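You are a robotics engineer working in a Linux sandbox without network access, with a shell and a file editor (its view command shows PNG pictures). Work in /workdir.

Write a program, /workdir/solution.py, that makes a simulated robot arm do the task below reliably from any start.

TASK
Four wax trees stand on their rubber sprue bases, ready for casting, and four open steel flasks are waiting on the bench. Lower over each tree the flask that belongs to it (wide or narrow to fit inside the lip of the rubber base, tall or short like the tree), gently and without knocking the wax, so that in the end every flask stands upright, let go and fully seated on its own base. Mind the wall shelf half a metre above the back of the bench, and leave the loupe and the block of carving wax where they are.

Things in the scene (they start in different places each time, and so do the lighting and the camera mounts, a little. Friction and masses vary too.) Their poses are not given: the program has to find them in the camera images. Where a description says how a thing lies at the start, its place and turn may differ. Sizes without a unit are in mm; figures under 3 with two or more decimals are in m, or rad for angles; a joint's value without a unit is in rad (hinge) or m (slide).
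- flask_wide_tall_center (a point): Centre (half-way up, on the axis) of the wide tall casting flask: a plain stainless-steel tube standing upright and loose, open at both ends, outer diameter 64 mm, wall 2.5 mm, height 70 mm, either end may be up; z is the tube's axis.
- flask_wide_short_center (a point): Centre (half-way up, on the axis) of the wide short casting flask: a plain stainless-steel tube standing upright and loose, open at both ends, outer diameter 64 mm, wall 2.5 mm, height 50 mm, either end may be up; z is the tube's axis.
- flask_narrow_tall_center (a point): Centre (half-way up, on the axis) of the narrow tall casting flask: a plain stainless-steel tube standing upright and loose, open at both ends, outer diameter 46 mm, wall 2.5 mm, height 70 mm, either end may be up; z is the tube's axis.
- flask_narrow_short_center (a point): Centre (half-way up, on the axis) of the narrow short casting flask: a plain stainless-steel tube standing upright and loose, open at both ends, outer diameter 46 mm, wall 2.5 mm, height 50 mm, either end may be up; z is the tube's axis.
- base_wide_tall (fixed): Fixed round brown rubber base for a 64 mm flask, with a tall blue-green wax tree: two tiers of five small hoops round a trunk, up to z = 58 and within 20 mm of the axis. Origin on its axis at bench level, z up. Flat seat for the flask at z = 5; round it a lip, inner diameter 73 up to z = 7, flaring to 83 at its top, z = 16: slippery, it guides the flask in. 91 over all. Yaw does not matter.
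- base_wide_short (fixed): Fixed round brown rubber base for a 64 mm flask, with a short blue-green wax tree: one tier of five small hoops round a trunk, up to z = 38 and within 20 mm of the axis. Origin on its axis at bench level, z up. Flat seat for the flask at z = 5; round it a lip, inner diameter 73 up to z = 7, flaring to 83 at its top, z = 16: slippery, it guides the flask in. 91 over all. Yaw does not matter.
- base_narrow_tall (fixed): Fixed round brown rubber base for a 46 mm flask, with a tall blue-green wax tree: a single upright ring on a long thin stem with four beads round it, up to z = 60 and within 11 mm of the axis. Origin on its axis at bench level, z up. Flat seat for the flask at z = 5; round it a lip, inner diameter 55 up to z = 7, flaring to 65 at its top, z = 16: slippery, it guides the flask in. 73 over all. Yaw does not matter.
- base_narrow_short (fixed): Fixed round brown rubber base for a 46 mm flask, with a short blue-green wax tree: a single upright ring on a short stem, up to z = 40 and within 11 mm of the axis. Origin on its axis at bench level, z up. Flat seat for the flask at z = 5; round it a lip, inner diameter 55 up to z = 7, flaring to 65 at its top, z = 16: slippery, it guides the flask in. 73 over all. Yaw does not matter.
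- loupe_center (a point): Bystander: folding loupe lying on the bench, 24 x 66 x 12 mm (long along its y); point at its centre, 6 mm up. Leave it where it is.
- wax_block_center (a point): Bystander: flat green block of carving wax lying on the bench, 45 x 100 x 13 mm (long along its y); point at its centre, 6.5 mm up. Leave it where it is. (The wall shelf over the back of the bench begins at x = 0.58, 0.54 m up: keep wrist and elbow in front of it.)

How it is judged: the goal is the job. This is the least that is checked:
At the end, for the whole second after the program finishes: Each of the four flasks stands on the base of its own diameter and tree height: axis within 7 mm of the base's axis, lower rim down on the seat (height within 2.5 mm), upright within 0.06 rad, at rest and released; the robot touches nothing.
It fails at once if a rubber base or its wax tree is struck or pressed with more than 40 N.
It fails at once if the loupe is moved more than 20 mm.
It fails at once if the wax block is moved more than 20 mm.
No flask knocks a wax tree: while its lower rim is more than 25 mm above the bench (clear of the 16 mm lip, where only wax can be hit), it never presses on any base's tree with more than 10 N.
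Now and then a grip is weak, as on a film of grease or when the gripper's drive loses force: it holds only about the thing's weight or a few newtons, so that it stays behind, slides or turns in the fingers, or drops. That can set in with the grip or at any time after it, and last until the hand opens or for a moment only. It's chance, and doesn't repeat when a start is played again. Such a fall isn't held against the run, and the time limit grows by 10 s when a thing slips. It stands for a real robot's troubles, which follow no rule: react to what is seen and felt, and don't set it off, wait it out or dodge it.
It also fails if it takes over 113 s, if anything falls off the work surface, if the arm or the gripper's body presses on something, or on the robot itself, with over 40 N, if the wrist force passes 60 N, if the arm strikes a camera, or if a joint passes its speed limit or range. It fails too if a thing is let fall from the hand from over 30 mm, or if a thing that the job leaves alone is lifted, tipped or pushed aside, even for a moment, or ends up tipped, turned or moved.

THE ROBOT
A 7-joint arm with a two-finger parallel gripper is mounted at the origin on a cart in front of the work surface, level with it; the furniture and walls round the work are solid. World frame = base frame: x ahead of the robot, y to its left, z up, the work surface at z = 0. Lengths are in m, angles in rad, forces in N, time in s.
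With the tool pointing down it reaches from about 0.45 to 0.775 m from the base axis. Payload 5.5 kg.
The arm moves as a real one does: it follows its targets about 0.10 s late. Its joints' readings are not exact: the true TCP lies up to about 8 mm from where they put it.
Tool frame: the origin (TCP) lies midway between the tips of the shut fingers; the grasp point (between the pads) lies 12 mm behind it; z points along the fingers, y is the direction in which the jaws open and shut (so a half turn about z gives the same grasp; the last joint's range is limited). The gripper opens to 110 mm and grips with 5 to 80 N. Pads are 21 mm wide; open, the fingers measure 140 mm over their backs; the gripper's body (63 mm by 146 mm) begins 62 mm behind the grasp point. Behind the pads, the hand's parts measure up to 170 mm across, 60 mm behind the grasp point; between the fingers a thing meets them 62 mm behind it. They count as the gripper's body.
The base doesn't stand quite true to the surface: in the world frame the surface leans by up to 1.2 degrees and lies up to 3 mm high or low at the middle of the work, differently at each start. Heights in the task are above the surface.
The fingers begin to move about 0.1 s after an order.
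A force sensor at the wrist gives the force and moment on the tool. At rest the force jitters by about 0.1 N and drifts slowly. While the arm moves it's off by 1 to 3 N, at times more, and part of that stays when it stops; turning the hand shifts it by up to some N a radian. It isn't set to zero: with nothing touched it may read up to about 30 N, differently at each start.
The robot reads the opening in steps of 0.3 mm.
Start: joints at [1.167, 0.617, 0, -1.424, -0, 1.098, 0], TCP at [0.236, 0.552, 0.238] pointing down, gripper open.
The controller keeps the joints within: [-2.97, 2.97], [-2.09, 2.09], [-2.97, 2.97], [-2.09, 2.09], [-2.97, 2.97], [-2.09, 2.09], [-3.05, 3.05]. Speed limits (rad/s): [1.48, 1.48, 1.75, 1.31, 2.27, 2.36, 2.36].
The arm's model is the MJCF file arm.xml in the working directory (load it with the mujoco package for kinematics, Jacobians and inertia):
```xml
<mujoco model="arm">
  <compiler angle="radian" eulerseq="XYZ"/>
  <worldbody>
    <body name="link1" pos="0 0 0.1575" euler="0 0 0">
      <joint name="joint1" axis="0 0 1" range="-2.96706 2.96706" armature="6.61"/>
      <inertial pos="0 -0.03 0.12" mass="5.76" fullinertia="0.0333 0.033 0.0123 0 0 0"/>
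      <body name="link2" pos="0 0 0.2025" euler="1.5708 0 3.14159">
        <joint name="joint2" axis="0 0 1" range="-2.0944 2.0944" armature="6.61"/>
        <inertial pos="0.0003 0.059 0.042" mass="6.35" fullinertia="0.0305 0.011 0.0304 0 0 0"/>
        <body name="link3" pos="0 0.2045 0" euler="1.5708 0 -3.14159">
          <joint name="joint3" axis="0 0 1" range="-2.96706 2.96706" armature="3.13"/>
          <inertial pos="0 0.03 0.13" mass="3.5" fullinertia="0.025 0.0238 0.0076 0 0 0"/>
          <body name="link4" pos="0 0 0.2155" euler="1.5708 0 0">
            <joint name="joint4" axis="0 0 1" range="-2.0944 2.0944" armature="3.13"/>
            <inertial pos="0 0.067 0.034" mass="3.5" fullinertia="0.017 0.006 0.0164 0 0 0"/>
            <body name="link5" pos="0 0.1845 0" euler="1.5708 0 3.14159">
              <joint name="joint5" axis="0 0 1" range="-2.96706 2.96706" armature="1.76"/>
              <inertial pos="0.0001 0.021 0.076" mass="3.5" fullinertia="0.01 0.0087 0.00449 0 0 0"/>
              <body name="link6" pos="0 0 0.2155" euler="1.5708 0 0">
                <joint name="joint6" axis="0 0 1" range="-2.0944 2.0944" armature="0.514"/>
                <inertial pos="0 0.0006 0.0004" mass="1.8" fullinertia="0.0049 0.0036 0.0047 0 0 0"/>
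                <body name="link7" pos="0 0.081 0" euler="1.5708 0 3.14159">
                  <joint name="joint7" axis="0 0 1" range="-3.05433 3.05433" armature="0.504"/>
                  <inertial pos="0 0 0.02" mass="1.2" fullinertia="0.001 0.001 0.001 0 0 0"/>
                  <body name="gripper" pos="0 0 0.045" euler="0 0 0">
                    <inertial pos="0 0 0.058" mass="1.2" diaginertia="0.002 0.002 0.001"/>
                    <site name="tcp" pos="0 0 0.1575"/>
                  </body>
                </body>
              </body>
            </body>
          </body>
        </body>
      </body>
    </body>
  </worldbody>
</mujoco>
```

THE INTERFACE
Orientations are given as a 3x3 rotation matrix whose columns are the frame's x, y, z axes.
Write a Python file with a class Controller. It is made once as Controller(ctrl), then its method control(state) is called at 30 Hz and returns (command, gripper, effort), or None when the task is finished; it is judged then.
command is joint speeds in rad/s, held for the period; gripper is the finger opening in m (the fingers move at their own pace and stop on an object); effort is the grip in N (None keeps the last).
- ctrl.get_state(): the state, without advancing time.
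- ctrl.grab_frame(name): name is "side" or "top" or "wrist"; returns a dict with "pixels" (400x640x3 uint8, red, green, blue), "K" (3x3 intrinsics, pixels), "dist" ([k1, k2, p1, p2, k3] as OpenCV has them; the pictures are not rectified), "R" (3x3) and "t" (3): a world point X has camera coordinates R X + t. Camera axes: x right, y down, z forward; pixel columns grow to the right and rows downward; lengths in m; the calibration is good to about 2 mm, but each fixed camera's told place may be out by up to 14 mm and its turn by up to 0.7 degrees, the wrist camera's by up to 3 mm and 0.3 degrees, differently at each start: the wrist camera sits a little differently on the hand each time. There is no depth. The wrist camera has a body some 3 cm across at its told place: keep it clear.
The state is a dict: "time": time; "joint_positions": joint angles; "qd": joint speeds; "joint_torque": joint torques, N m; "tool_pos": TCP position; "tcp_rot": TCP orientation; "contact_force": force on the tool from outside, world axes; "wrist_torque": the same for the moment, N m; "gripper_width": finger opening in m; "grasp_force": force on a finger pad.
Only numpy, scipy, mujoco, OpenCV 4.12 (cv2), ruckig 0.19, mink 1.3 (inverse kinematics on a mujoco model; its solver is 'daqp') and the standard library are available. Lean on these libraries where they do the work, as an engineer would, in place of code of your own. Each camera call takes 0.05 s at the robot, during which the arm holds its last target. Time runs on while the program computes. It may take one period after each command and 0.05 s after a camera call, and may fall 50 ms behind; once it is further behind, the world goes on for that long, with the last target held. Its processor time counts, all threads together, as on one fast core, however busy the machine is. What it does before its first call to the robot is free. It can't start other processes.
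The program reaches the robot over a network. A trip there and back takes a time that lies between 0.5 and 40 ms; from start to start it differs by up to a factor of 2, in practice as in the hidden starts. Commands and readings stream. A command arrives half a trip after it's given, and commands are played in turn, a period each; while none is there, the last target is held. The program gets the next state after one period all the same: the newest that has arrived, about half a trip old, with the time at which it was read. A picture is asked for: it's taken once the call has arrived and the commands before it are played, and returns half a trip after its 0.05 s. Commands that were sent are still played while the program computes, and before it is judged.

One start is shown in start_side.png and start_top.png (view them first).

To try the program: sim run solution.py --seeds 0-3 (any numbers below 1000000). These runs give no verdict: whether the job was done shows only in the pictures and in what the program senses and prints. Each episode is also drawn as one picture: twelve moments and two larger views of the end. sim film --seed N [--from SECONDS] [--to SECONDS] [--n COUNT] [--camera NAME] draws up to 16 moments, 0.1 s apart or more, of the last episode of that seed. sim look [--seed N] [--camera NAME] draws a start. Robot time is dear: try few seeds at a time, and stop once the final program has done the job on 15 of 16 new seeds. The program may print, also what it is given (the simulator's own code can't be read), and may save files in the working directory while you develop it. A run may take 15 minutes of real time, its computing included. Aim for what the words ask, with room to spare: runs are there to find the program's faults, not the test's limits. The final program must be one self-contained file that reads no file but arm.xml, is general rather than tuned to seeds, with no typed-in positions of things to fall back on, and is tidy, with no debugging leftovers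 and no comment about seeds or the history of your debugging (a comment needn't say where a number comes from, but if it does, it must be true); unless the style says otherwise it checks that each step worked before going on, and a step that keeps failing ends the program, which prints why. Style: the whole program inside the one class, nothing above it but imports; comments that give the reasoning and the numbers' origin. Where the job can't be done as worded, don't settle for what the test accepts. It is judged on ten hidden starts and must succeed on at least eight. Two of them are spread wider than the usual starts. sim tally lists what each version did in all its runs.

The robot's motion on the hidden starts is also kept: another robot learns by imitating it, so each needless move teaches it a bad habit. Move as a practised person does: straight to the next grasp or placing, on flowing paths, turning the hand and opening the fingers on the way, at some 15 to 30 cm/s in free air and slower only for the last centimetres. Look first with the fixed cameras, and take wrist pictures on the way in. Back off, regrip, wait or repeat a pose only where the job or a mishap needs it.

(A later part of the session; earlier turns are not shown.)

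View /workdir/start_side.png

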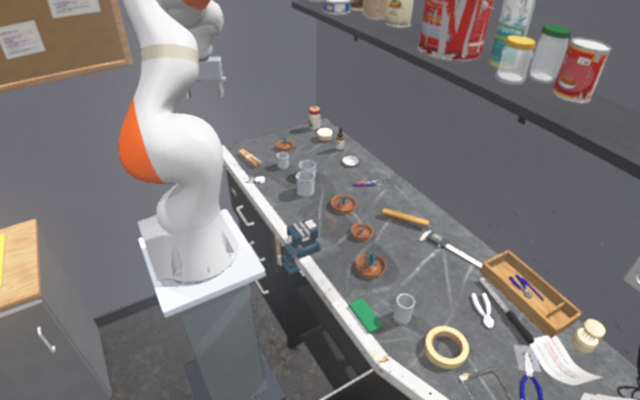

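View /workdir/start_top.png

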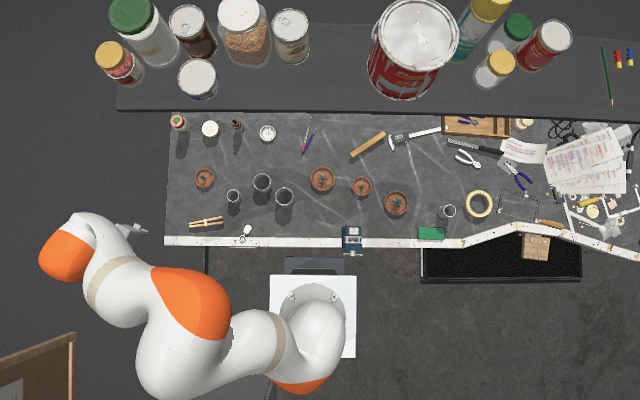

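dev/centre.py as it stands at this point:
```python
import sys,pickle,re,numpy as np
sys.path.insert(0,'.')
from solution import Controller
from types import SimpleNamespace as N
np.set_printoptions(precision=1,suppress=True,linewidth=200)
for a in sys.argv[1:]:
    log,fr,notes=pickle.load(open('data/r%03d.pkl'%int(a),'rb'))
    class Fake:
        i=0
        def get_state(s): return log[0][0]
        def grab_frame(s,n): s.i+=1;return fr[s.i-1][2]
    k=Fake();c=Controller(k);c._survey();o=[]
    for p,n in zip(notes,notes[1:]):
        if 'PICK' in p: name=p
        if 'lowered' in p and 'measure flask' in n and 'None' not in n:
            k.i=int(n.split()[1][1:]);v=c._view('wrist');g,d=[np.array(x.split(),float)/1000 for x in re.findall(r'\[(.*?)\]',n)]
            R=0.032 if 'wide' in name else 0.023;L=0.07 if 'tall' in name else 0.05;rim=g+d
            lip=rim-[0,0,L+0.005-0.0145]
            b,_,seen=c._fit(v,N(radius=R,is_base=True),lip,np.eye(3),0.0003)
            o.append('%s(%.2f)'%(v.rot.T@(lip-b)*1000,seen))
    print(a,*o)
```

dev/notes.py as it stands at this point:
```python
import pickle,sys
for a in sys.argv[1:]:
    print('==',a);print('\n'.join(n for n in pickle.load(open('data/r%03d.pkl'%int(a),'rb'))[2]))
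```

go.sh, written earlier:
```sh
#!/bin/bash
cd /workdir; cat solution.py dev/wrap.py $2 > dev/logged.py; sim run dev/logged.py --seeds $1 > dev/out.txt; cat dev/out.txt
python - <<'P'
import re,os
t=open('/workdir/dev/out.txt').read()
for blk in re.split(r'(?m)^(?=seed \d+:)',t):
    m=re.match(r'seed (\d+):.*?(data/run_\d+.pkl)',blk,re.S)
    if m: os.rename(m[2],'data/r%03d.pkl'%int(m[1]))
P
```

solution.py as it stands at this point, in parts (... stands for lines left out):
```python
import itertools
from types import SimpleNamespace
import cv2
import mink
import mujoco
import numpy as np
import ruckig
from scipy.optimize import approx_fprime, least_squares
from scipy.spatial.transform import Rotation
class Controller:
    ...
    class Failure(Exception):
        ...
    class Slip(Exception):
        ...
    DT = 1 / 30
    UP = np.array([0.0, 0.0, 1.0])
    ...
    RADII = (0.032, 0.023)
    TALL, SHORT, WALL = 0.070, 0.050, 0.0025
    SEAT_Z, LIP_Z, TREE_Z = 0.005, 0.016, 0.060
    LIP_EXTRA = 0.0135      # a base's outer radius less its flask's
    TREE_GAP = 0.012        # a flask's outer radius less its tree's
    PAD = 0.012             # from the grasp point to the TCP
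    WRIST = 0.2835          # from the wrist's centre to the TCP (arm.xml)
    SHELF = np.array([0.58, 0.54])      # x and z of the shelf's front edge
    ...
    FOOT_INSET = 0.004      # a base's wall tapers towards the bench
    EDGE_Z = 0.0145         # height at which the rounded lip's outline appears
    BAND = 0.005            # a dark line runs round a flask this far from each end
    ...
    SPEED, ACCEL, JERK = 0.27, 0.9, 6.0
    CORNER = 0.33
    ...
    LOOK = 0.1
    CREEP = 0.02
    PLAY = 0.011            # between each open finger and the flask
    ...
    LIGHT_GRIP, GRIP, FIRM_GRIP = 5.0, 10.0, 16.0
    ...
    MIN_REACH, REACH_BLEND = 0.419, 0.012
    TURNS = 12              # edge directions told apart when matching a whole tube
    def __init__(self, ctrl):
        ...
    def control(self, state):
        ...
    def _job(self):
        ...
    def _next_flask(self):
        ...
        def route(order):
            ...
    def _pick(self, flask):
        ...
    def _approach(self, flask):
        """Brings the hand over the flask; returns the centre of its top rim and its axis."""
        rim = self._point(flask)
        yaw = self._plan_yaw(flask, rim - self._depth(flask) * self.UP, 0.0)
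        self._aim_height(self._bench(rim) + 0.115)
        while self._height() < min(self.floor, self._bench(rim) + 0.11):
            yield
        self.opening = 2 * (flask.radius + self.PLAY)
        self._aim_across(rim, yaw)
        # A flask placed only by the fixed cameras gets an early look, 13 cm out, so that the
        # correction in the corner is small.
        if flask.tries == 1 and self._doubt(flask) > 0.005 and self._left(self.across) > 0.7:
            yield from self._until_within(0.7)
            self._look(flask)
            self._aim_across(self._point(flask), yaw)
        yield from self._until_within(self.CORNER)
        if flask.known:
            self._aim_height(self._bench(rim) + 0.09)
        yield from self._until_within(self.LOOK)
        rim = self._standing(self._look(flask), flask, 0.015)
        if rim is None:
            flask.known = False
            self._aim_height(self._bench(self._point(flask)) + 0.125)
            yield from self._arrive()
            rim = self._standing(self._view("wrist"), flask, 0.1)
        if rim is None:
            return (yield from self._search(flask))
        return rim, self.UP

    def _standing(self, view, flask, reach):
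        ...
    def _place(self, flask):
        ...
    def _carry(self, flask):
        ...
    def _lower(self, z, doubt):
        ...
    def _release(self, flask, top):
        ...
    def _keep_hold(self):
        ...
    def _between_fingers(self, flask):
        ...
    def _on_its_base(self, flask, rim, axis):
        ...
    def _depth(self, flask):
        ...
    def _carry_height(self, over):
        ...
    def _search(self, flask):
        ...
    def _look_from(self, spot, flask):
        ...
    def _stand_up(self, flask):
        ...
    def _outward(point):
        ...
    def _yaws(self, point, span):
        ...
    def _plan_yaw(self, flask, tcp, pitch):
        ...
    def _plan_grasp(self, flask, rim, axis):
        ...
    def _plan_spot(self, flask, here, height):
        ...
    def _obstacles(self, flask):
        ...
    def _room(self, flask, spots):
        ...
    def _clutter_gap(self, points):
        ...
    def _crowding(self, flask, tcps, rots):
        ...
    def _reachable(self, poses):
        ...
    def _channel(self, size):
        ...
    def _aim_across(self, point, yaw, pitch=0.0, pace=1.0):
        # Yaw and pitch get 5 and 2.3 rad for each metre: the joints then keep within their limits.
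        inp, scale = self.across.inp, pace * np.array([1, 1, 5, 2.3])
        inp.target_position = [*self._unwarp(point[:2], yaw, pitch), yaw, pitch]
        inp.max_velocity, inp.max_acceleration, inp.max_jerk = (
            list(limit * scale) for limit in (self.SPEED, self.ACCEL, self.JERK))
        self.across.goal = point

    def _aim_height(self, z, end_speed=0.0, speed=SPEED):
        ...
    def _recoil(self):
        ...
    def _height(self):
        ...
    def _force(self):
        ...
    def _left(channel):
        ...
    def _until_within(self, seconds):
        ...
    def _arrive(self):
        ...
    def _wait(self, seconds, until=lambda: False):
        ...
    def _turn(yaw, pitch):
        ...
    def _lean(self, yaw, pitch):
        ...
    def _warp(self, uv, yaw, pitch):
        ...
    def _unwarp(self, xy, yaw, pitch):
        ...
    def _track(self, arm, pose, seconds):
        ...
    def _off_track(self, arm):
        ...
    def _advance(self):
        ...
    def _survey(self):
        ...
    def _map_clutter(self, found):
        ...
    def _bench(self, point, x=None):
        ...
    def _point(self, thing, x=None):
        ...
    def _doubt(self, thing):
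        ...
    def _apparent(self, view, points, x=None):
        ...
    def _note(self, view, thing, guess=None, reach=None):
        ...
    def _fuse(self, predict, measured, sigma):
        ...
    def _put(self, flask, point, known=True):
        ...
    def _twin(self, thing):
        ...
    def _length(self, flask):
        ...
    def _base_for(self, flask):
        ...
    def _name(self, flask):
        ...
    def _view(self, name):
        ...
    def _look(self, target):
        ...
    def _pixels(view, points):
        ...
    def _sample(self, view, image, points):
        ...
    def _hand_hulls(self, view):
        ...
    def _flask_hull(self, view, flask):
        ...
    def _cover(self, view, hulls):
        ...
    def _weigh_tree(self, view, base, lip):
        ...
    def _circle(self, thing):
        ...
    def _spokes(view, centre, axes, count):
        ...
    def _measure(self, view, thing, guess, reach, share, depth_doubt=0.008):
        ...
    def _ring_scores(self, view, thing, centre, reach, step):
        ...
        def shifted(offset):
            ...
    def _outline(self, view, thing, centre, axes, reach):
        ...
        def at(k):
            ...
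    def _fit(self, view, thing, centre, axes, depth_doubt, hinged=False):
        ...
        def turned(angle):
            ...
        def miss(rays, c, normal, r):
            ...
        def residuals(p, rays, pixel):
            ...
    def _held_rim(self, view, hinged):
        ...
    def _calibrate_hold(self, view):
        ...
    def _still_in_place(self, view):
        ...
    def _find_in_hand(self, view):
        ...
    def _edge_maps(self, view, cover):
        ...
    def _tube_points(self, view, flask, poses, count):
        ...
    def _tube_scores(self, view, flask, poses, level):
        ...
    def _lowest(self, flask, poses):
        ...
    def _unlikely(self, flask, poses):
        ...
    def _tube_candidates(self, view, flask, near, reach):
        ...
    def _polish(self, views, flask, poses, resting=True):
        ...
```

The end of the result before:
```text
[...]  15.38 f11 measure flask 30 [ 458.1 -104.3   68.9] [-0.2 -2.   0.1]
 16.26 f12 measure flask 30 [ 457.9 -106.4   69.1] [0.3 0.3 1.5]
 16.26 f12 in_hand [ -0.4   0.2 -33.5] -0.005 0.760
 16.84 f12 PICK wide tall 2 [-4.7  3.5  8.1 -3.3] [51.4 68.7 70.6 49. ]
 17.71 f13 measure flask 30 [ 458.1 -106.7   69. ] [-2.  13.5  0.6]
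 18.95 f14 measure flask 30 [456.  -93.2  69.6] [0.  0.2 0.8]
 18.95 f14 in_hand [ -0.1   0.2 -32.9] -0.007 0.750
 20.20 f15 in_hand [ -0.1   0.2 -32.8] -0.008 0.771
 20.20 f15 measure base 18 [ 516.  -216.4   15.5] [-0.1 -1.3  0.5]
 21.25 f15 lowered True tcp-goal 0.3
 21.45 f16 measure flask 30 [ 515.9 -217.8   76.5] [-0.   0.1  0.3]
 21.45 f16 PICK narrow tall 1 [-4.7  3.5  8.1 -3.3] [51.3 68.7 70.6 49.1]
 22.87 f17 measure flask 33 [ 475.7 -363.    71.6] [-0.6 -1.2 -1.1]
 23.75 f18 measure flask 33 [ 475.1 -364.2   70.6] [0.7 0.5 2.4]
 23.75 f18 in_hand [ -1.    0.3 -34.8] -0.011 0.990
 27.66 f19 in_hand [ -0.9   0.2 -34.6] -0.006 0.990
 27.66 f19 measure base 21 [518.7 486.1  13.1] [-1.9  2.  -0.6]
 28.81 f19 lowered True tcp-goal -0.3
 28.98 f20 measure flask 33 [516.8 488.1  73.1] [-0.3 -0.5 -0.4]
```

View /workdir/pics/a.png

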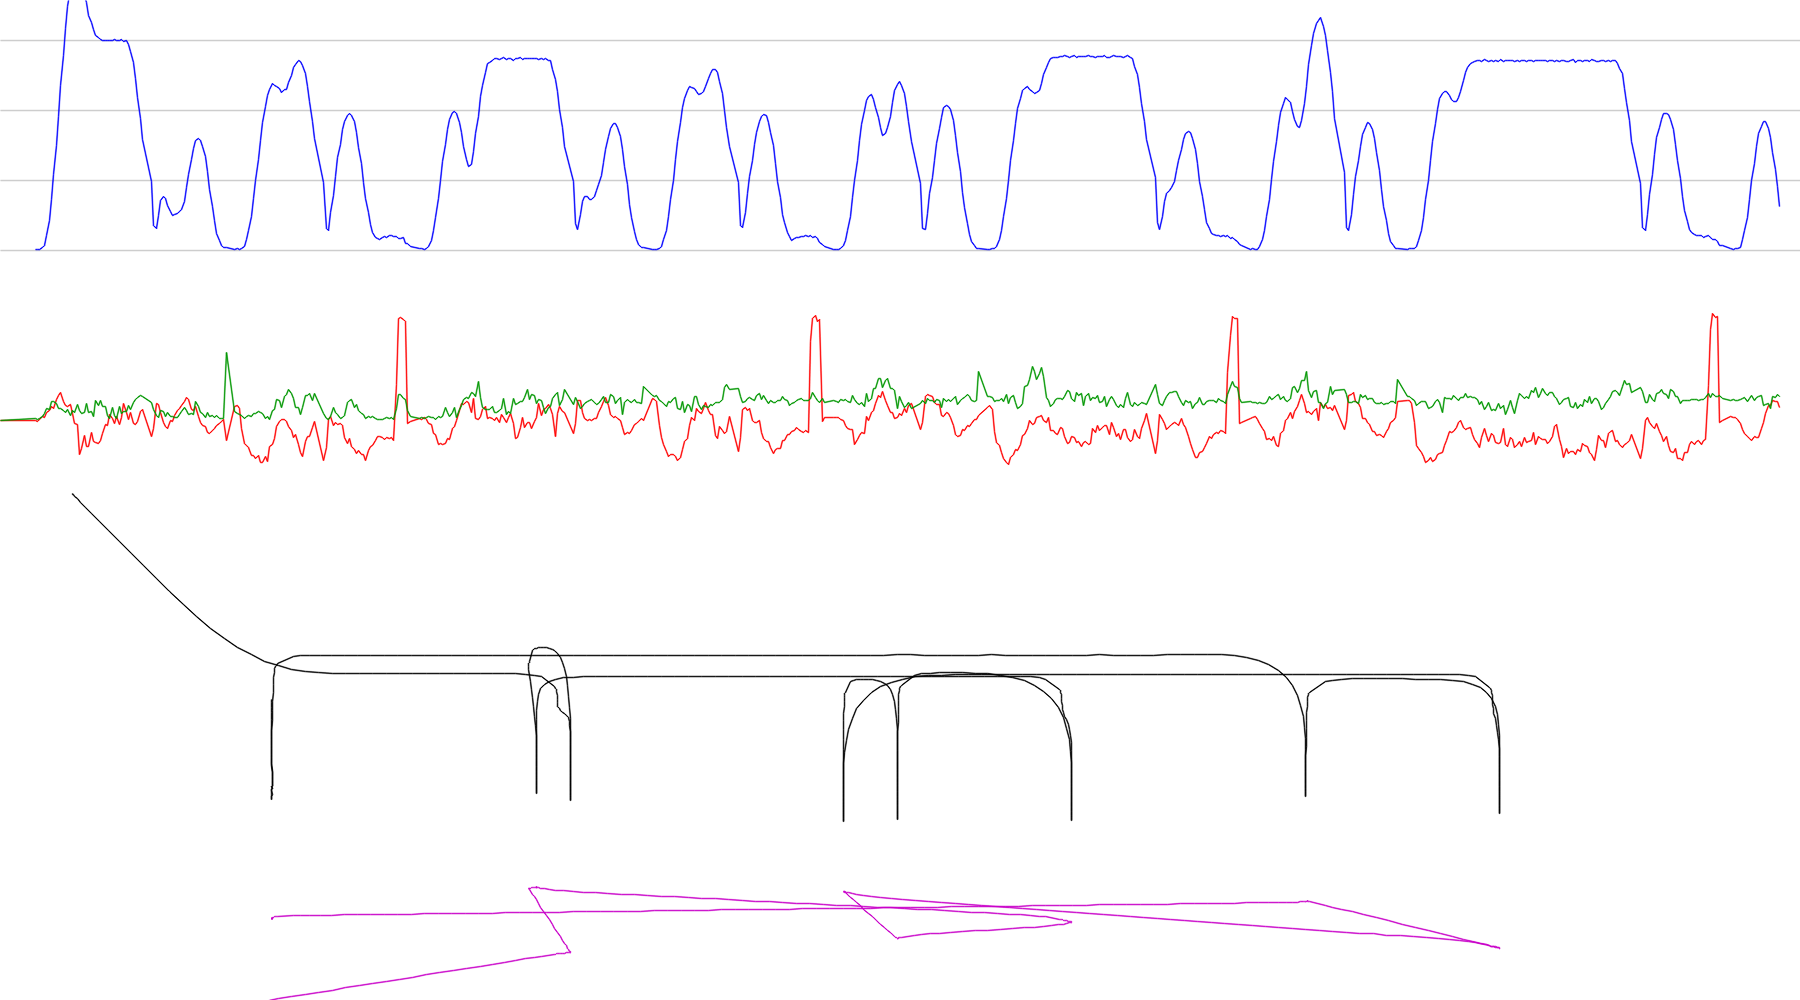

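```bash
cd /workdir; python - <<'E'
s=open('solution.py').read()
def rep(a,b,n=1):
    global s
    assert s.count(a)>=1,a
    s=s.replace(a,b)
rep('''        inp.max_velocity, inp.max_acceleration, inp.max_jerk = (
            list(limit * scale) for limit in (self.SPEED, self.ACCEL, self.JERK))
''','''        # The limits hold for each axis, so a long diagonal needs a lower one for the same speed.
        way = np.abs(np.subtract(inp.target_position, inp.current_position)[:2])
        speed = self.SPEED * (way.max() / np.hypot(*way) if way.max() > 0.1 else 1)
        inp.max_velocity, inp.max_acceleration, inp.max_jerk = (
            list(limit * scale) for limit in (speed, self.ACCEL, self.JERK))
''')
rep('''        self._aim_height(self._bench(rim) + 0.115)
''','''        # The fingertips travel 40 mm above a seated tall flask, and glide down to that from the start.
        height = self._bench(rim) + 0.115
        self._aim_height(height, speed=self.SPEED if self._height() < height + 0.05 else self.SPEED / 2)
''')
rep("self._standing(self._look(flask), flask, 0.015)","self._standing(self._look(flask), flask, 0.025)")
open('solution.py','w').write(s)
E
cat > dev/slide.py <<'E'

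_B2=Controller
class Controller(_B2):
    n=0;dropping=False
    def _plan_grasp(s,f,rim,axis):
        g=super()._plan_grasp(f,rim,axis)
        s.fake=None
        if f.tries==1:
            s.n+=1
            dz,p=[(0.012,0),(0.004,0.15),(0.016,-0.2),(0,0)][(s.n-1+int(s.top.C[0]*1e5))%4]
            if dz or p:
                print('STAGED',s._name(f),dz,p);g.tcp=g.tcp+[0,0,dz];g.pitch=p;s.fake=1
            else: s.dropme=f
        return g
    def _calibrate_hold(s,v):
        if not s.fake: super()._calibrate_hold(v)
    def _lower(s,z,d):
        s.low=z;r=yield from super()._lower(z,d);return r
    def control(s,st):
        r=super().control(st)
        if r is None: return r
        h=s.held
        if not h: s.dropping=False;s.low=None
        elif h.flask is getattr(s,'dropme',None) and getattr(s,'low',None) and not s.dropping:
            s.dropping=True;s.dropme=None;print('%.1f DROP in descent'%st['time'])
        return (r[0],0.09,r[2]) if s.dropping else r
E
dev/go.sh 30-31 dev/slide.py; python dev/centre.py 30 31; python dev/notes.py 30 31 | grep -v "tree\|grasp"; dev/go.sh 32-35 dev/drop.py;  python dev/notes.py 32 33 34 35 | grep  "==\|polish\|search\|spot\|found\|grasp"
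```

```text
seed 30: ran (31.57 s, 1.11 s of it while the program computed)
  peaks (forces smoothed over 0.04 s; joint_speed as a share of its limit): {'wrist_N': 10.46, 'joint_speed': 0.56}
  printed:
    STAGED wide tall 0.004 0.15
    6.4 in hand [  0.   0. -32.] [  6.1  -0.3 -30.6] -0.115
    STAGED narrow tall 0.016 -0.2
    14.3 in hand [ -0.   0. -32.] [ -2.5  -0.4 -17.4] 0.183
    21.1 DROP in descent
    21.4 retry narrow short
    STAGED wide short 0.012 0
    27.4 in hand [  0.   0. -27.] [  0.6  -0.7 -13.2] -0.004
    data/run_14614.pkl [1, 1, 1, 1] [1, 1, 1, 2] shelf 125 stalls 0 [44 35  0 57 40 25 44]
seed 31: stopped at 113.01 s: out of time (113.01 s, 0.72 s of it while the program computed)
  peaks (forces smoothed over 0.04 s; joint_speed as a share of its limit): {'wrist_N': 9.01, 'joint_speed': 0.51}
  printed:
    STAGED narrow short 0.004 0.15
    6.2 in hand [  0.   0. -27.] [  5.5  -2.5 -22.7] -0.127
    STAGED narrow tall 0.016 -0.2
    data/run_383408.pkl [0, 0, 1, 0] [0, 0, 1, 1] shelf 160 stalls 0 [44 34  0 52 19 30 37]
    data/run_383408.pkl [0, 0, 1, 0] [0, 0, 1, 1] shelf 160 stalls 0 [44 34  0 52 19 30 37]
    data/run_383408.pkl [0, 0, 1, 0] [0, 0, 1, 1] shelf 160 stalls 0 [44 34  0 52 19 30 37]
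seed 30 drawn, picture: /workdir/pics/film_41_30.png
seed 31 drawn, picture: /workdir/pics/film_41_31.png
2 run
30 [-0.7 -0.6 -0. ](0.47) [-0.6 -0.5  0.2](0.60) [-1.6  1.   0.1](0.49)
31 [-0.3 -1.3 -0.1](0.32)
== 30
  0.00 f2 PICK wide tall 1 [ 3.9 -3.9  3.7 -2.9] [51.8 67.9 60.1 59.9]
  1.60 f3 measure flask 30 [423.4 435.5  64.9] [ 0.7 -2.7 -1.6]
  5.60 f4 in_hand [  0.7  -0.7 -30.7] 0.050 0.188
  6.39 f5 polish [433.3  -3.9 129.1] [  8.    8.5 -99.3] 0.44
  6.39 f5 found in hand [  4.4   0.2 -31.2] [-11.5  -2.1  99.3] 0.443
  6.39 f5 in_hand [  6.1  -0.3 -30.6] 0.000 0.500
  6.39 f5 measure base 15 [433.3  -7.7  16.9] [ 1.3 -6.5 -0.9]
  8.66 f5 lowered True tcp-goal -1.6
  8.86 f6 measure flask 30 [434.6 -14.2  76.4] [ 0.6  0.7 -2.4]
  8.86 f6 PICK narrow tall 1 [ 3.9 -3.9  9.3 -2.9] [51.7 67.9 65.3 54.8]
 10.18 f7 measure flask 33 [449.  105.4  66.3] [-0.1 -0.5 -0.1]
 13.54 f8 in_hand [  0.6  -0.4 -28.8] 0.147 0.083
 14.31 f9 polish [ 510.2 -131.1  118.8] [-13.8 -11.8 -98.3] 0.59
 14.31 f9 found in hand [ -2.3  -1.6 -15.9] [18.2  0.5 98.3] 0.589
 14.31 f9 in_hand [ -2.5  -0.4 -17.4] 0.000 0.938
 14.31 f9 measure base 21 [ 512.6 -131.1   18. ] [-0.2 -4.2 -2.4]
 16.55 f9 lowered True tcp-goal 0.0
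 16.75 f10 measure flask 33 [ 512.4 -135.3   76.1] [-0.3 -0.4 -0.5]
 16.75 f10 PICK narrow short 1 [ 3.9 -3.9  9.3 -2.9] [50.7 69.  66.4 53.7]
 18.61 f11 measure flask 36 [ 497.4 -418.3   55.3] [-1.5 -2.5 -3.1]
 19.77 f12 measure flask 36 [ 495.9 -420.7   52.2] [-0.3 -0.5  2.1]
 19.77 f12 in_hand [ -0.5  -0.3 -30.5] -0.033 0.979
 21.10 f13 in_hand [ -0.6  -0.3 -30.5] -0.024 0.979
 21.10 f13 measure base 24 [ 535.7 -280.1   17.9] [-0.8 -1.2 -0.8]
 21.40 f13 PICK narrow short 2 [ 3.9 -3.9  9.3 -2.9] [49.8 69.9 69.2 50.2]
 21.47 f14 measure flask 36 [ 536.  -280.    53.6] None
 21.93 f15 measure flask 36 [ 536.  -280.    53.6] [-5.4 -4.9  3.9]
 21.93 f15 PICK wide short 1 [ 3.9 -3.9  9.3 -2.9] [49.8 69.9 69.2 50.2]
 22.82 f16 measure flask 27 [ 418.7 -281.5   51.5] [ 0.4 -0.8 -0.5]
 26.64 f18 in_hand [ -4.   -0.9 -15.1] 0.969 0.448
 27.40 f19 polish [492.9 278.2 103.9] [   0.7   -0.5 -100. ] 0.51
 27.40 f19 found in hand [  0.6  -0.7 -13.2] [ -0.4  -0.7 100. ] 0.514
 27.40 f19 in_hand [ -0.6  -0.6 -16.2] 0.000 0.875
 27.40 f19 measure base 18 [492.8 278.5  11.2] [-0.2 -1.1 -0. ]
 29.27 f19 lowered True tcp-goal -2.0
 29.48 f20 measure flask 27 [492.6 277.4  51.7] [0.4 0.1 0.7]
== 31
  0.00 f2 PICK narrow short 1 [-1.4  3.5 12.4 -4.1] [66.6 53.1 49.1 70.7]
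  2.08 f3 measure flask 33 [376.7 218.8  53.1] [-0.4 -1.5 -2.1]
  5.43 f4 in_hand [  3.5  -2.2 -25.2] -0.187 0.615
  6.22 f5 polish [459.9 -22.9 121.4] [ 10.4   7.7 -99.2] 0.47
  6.22 f5 found in hand [  3.6  -2.3 -23.5] [-12.7  -2.4  99.2] 0.470
  6.22 f5 in_hand [  5.5  -2.5 -22.7] 0.000 0.604
  6.22 f5 measure base 24 [458.4 -23.4  18.1] [ 1.  -3.3 -1.8]
  8.50 f5 lowered True tcp-goal -0.5
  8.67 f6 measure flask 33 [459.5 -26.8  56.7] [0.7 1.1 0.8]
  8.67 f6 PICK narrow tall 1 [-6.4  3.5 14.  -4.1] [64.3 55.3 46.7 72.8]
 10.15 f7 measure flask 36 [ 456.5 -132.6   72.6] [-1.4 -2.4 -2.5]
seed 32: ran (45.95 s, 1.75 s of it while the program computed)
  peaks (forces smoothed over 0.04 s; joint_speed as a share of its limit): {'wrist_N': 9.34, 'joint_speed': 0.85}
  printed:
    17.9 DROP narrow tall [ 494.4 -168.2]
    18.1 retry narrow tall
    23.1 search [ 535.8 -275.9   27.7] [ 58.2 -81.3   0.3]
    32.2 retry narrow tall
    data/run_335241.pkl [1, 1, 1, 1] [1, 1, 1, 3] shelf 113 stalls 0 [44 35 14 56 84 37 85]
seed 33: ran (44.68 s, 1.8 s of it while the program computed)
  peaks (forces smoothed over 0.04 s; joint_speed as a share of its limit): {'wrist_N': 9.19, 'joint_speed': 0.85}
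  printed:
    20.6 DROP wide tall [ 492.6 -149.6]
    20.8 retry wide tall
    25.8 search [ 402.1 -246.8   30.3] [-74.  -67.2   0.3]
    35.2 retry wide tall
    data/run_494866.pkl [1, 1, 1, 1] [3, 1, 1, 1] shelf 125 stalls 5 [85 42 85 70 85 61 85]
seed 34: ran (42.14 s, 1.88 s of it while the program computed)
  peaks (forces smoothed over 0.04 s; joint_speed as a share of its limit): {'wrist_N': 10.04, 'joint_speed': 0.85}
  printed:
    19.4 DROP narrow short [ 496.6 -203.3]
    19.6 retry narrow short
    23.8 search [ 576.7 -255.1   20. ] [ 89.6 -44.4   0.1]
    33.1 retry narrow short
    data/run_90389.pkl [1, 1, 1, 1] [1, 1, 1, 3] shelf 118 stalls 3 [82 42 84 68 85 50 85]
seed 35: ran (42.54 s, 1.75 s of it while the program computed)
  peaks (forces smoothed over 0.04 s; joint_speed as a share of its limit): {'wrist_N': 9.33, 'joint_speed': 0.85}
  printed:
    9.3 DROP narrow short [451.5 -32.4]
    9.4 retry narrow short
    14.3 search [356.5 -42.1  21.1] [-99.9   4.5   0.1]
    23.6 retry narrow short
    data/run_297942.pkl [1, 1, 1, 1] [1, 1, 1, 3] shelf 135 stalls 0 [43 38 35 59 64 33 85]
seed 32 drawn, picture: /workdir/pics/film_45_32.png
seed 33 drawn, picture: /workdir/pics/film_45_33.png
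seed 34 drawn, picture: /workdir/pics/film_45_34.png
seed 35 drawn, picture: /workdir/pics/film_45_35.png
4 run
== 32
  2.17 f3 grasp [511.6 264.6  41.6] 4.309 0.000 0.000 0.000
  8.78 f7 grasp [ 341.  -410.1   25.5] 3.261 0.000 0.000 0.000
 15.31 f11 grasp [ 477.3 -506.2   40.7] 3.261 0.000 0.000 0.243
 21.01 f15 polish [ 517.4 -249.7   29.2] [-63.5  76.2 -12.7] 0.38
 23.12 f16 polish [ 515.4 -247.5   27.6] [-58.2  81.3  -0.3] 0.39
 23.12 f16 search [ 515.4 -247.5   27.6] [-58.2  81.3  -0.3] 0.385
 23.12 f16 grasp [ 519.3 -252.7   23.2] 2.173 0.785 0.783 5.155
 27.92 f16 spot [ 519.2 -252.6   73.9] 1.998 0.289
 34.42 f17 grasp [ 518.6 -254.6   42.6] 1.998 0.000 0.000 0.000
 39.85 f21 grasp [547.9 139.   26.3] 2.347 0.000 0.000 0.000
== 33
  1.75 f3 grasp [476.9 496.   19.9] 4.309 0.000 0.000 0.000
  7.40 f7 grasp [515.5 122.1  20.5] 4.309 0.000 0.000 0.000
 13.91 f11 grasp [429.1 -90.3  37. ] 3.436 0.000 -0.000 0.000
 18.68 f15 grasp [ 492.2 -278.8   38.5] 3.436 0.000 -0.000 0.000
 23.63 f19 polish [ 427.9 -223.3   30.1] [74.3 67.  -0. ] 0.45
 25.84 f20 polish [ 428.  -223.3   30.2] [74.  67.2 -0.3] 0.39
 25.84 f20 search [ 428.  -223.3   30.2] [74.  67.2 -0.3] 0.393
 25.84 f20 grasp [ 423.2 -227.8   25.7] 3.869 -0.785 -0.782 5.091
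 30.65 f20 spot [ 423.1 -227.8   70.1] 3.345 0.635
 37.45 f21 grasp [ 429.4 -228.3   39.9] 3.345 0.000 -0.000 0.000
== 34
  2.12 f3 grasp [528.3 335.7  38.5] 4.309 0.000 0.000 0.000
  7.16 f7 grasp [529.8 189.8  22.3] 4.309 0.000 0.000 0.000
 12.33 f11 grasp [511.1 100.4  36.2] 4.134 0.000 -0.000 0.000
 17.64 f15 grasp [ 519.4 -286.7   20. ] 3.611 0.000 0.000 0.000
 21.82 f19 polish [ 554.3 -244.2   20.4] [-90.7  42.1  -0.2] 0.52
 23.84 f20 polish [ 554.2 -244.    20. ] [-89.6  44.4  -0.1] 0.46
 23.84 f20 search [ 554.2 -244.    20. ] [-89.6  44.4  -0.1] 0.462
 23.84 f20 grasp [ 551.6 -243.2   14.4] 2.621 -0.654 -0.917 7.180
 28.50 f20 spot [ 376.4 -268.2   47.6] 2.621 1.437
 35.47 f21 grasp [ 378.5 -268.7   21.5] 2.621 0.000 0.000 0.000
== 35
  1.77 f3 grasp [465.3 393.1  41.7] 4.309 0.000 0.000 0.000
  7.46 f7 grasp [ 424.4 -116.5   21.2] 3.872 0.000 0.000 0.000
 12.28 f11 polish [381.  -42.1  22.2] [99.6 -9.  -0.2] 0.37
 14.34 f12 polish [381.5 -43.2  21.1] [99.9 -4.5 -0.1] 0.38
 14.34 f12 search [381.5 -43.2  21.1] [99.9 -4.5 -0.1] 0.377
 14.34 f12 grasp [384.2 -43.1  15.6] 3.069 0.654 0.917 4.932
 18.95 f12 spot [ 459.1 -143.1   49.5] 3.942 2.168
 25.92 f13 grasp [ 458.9 -147.    20.7] 3.854 0.000 0.000 0.000
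 31.87 f17 grasp [ 532.3 -126.7   21.3] 3.767 0.000 0.000 0.000
 37.09 f21 grasp [ 473.1 -303.8   35.8] 3.593 0.000 0.000 0.000
```

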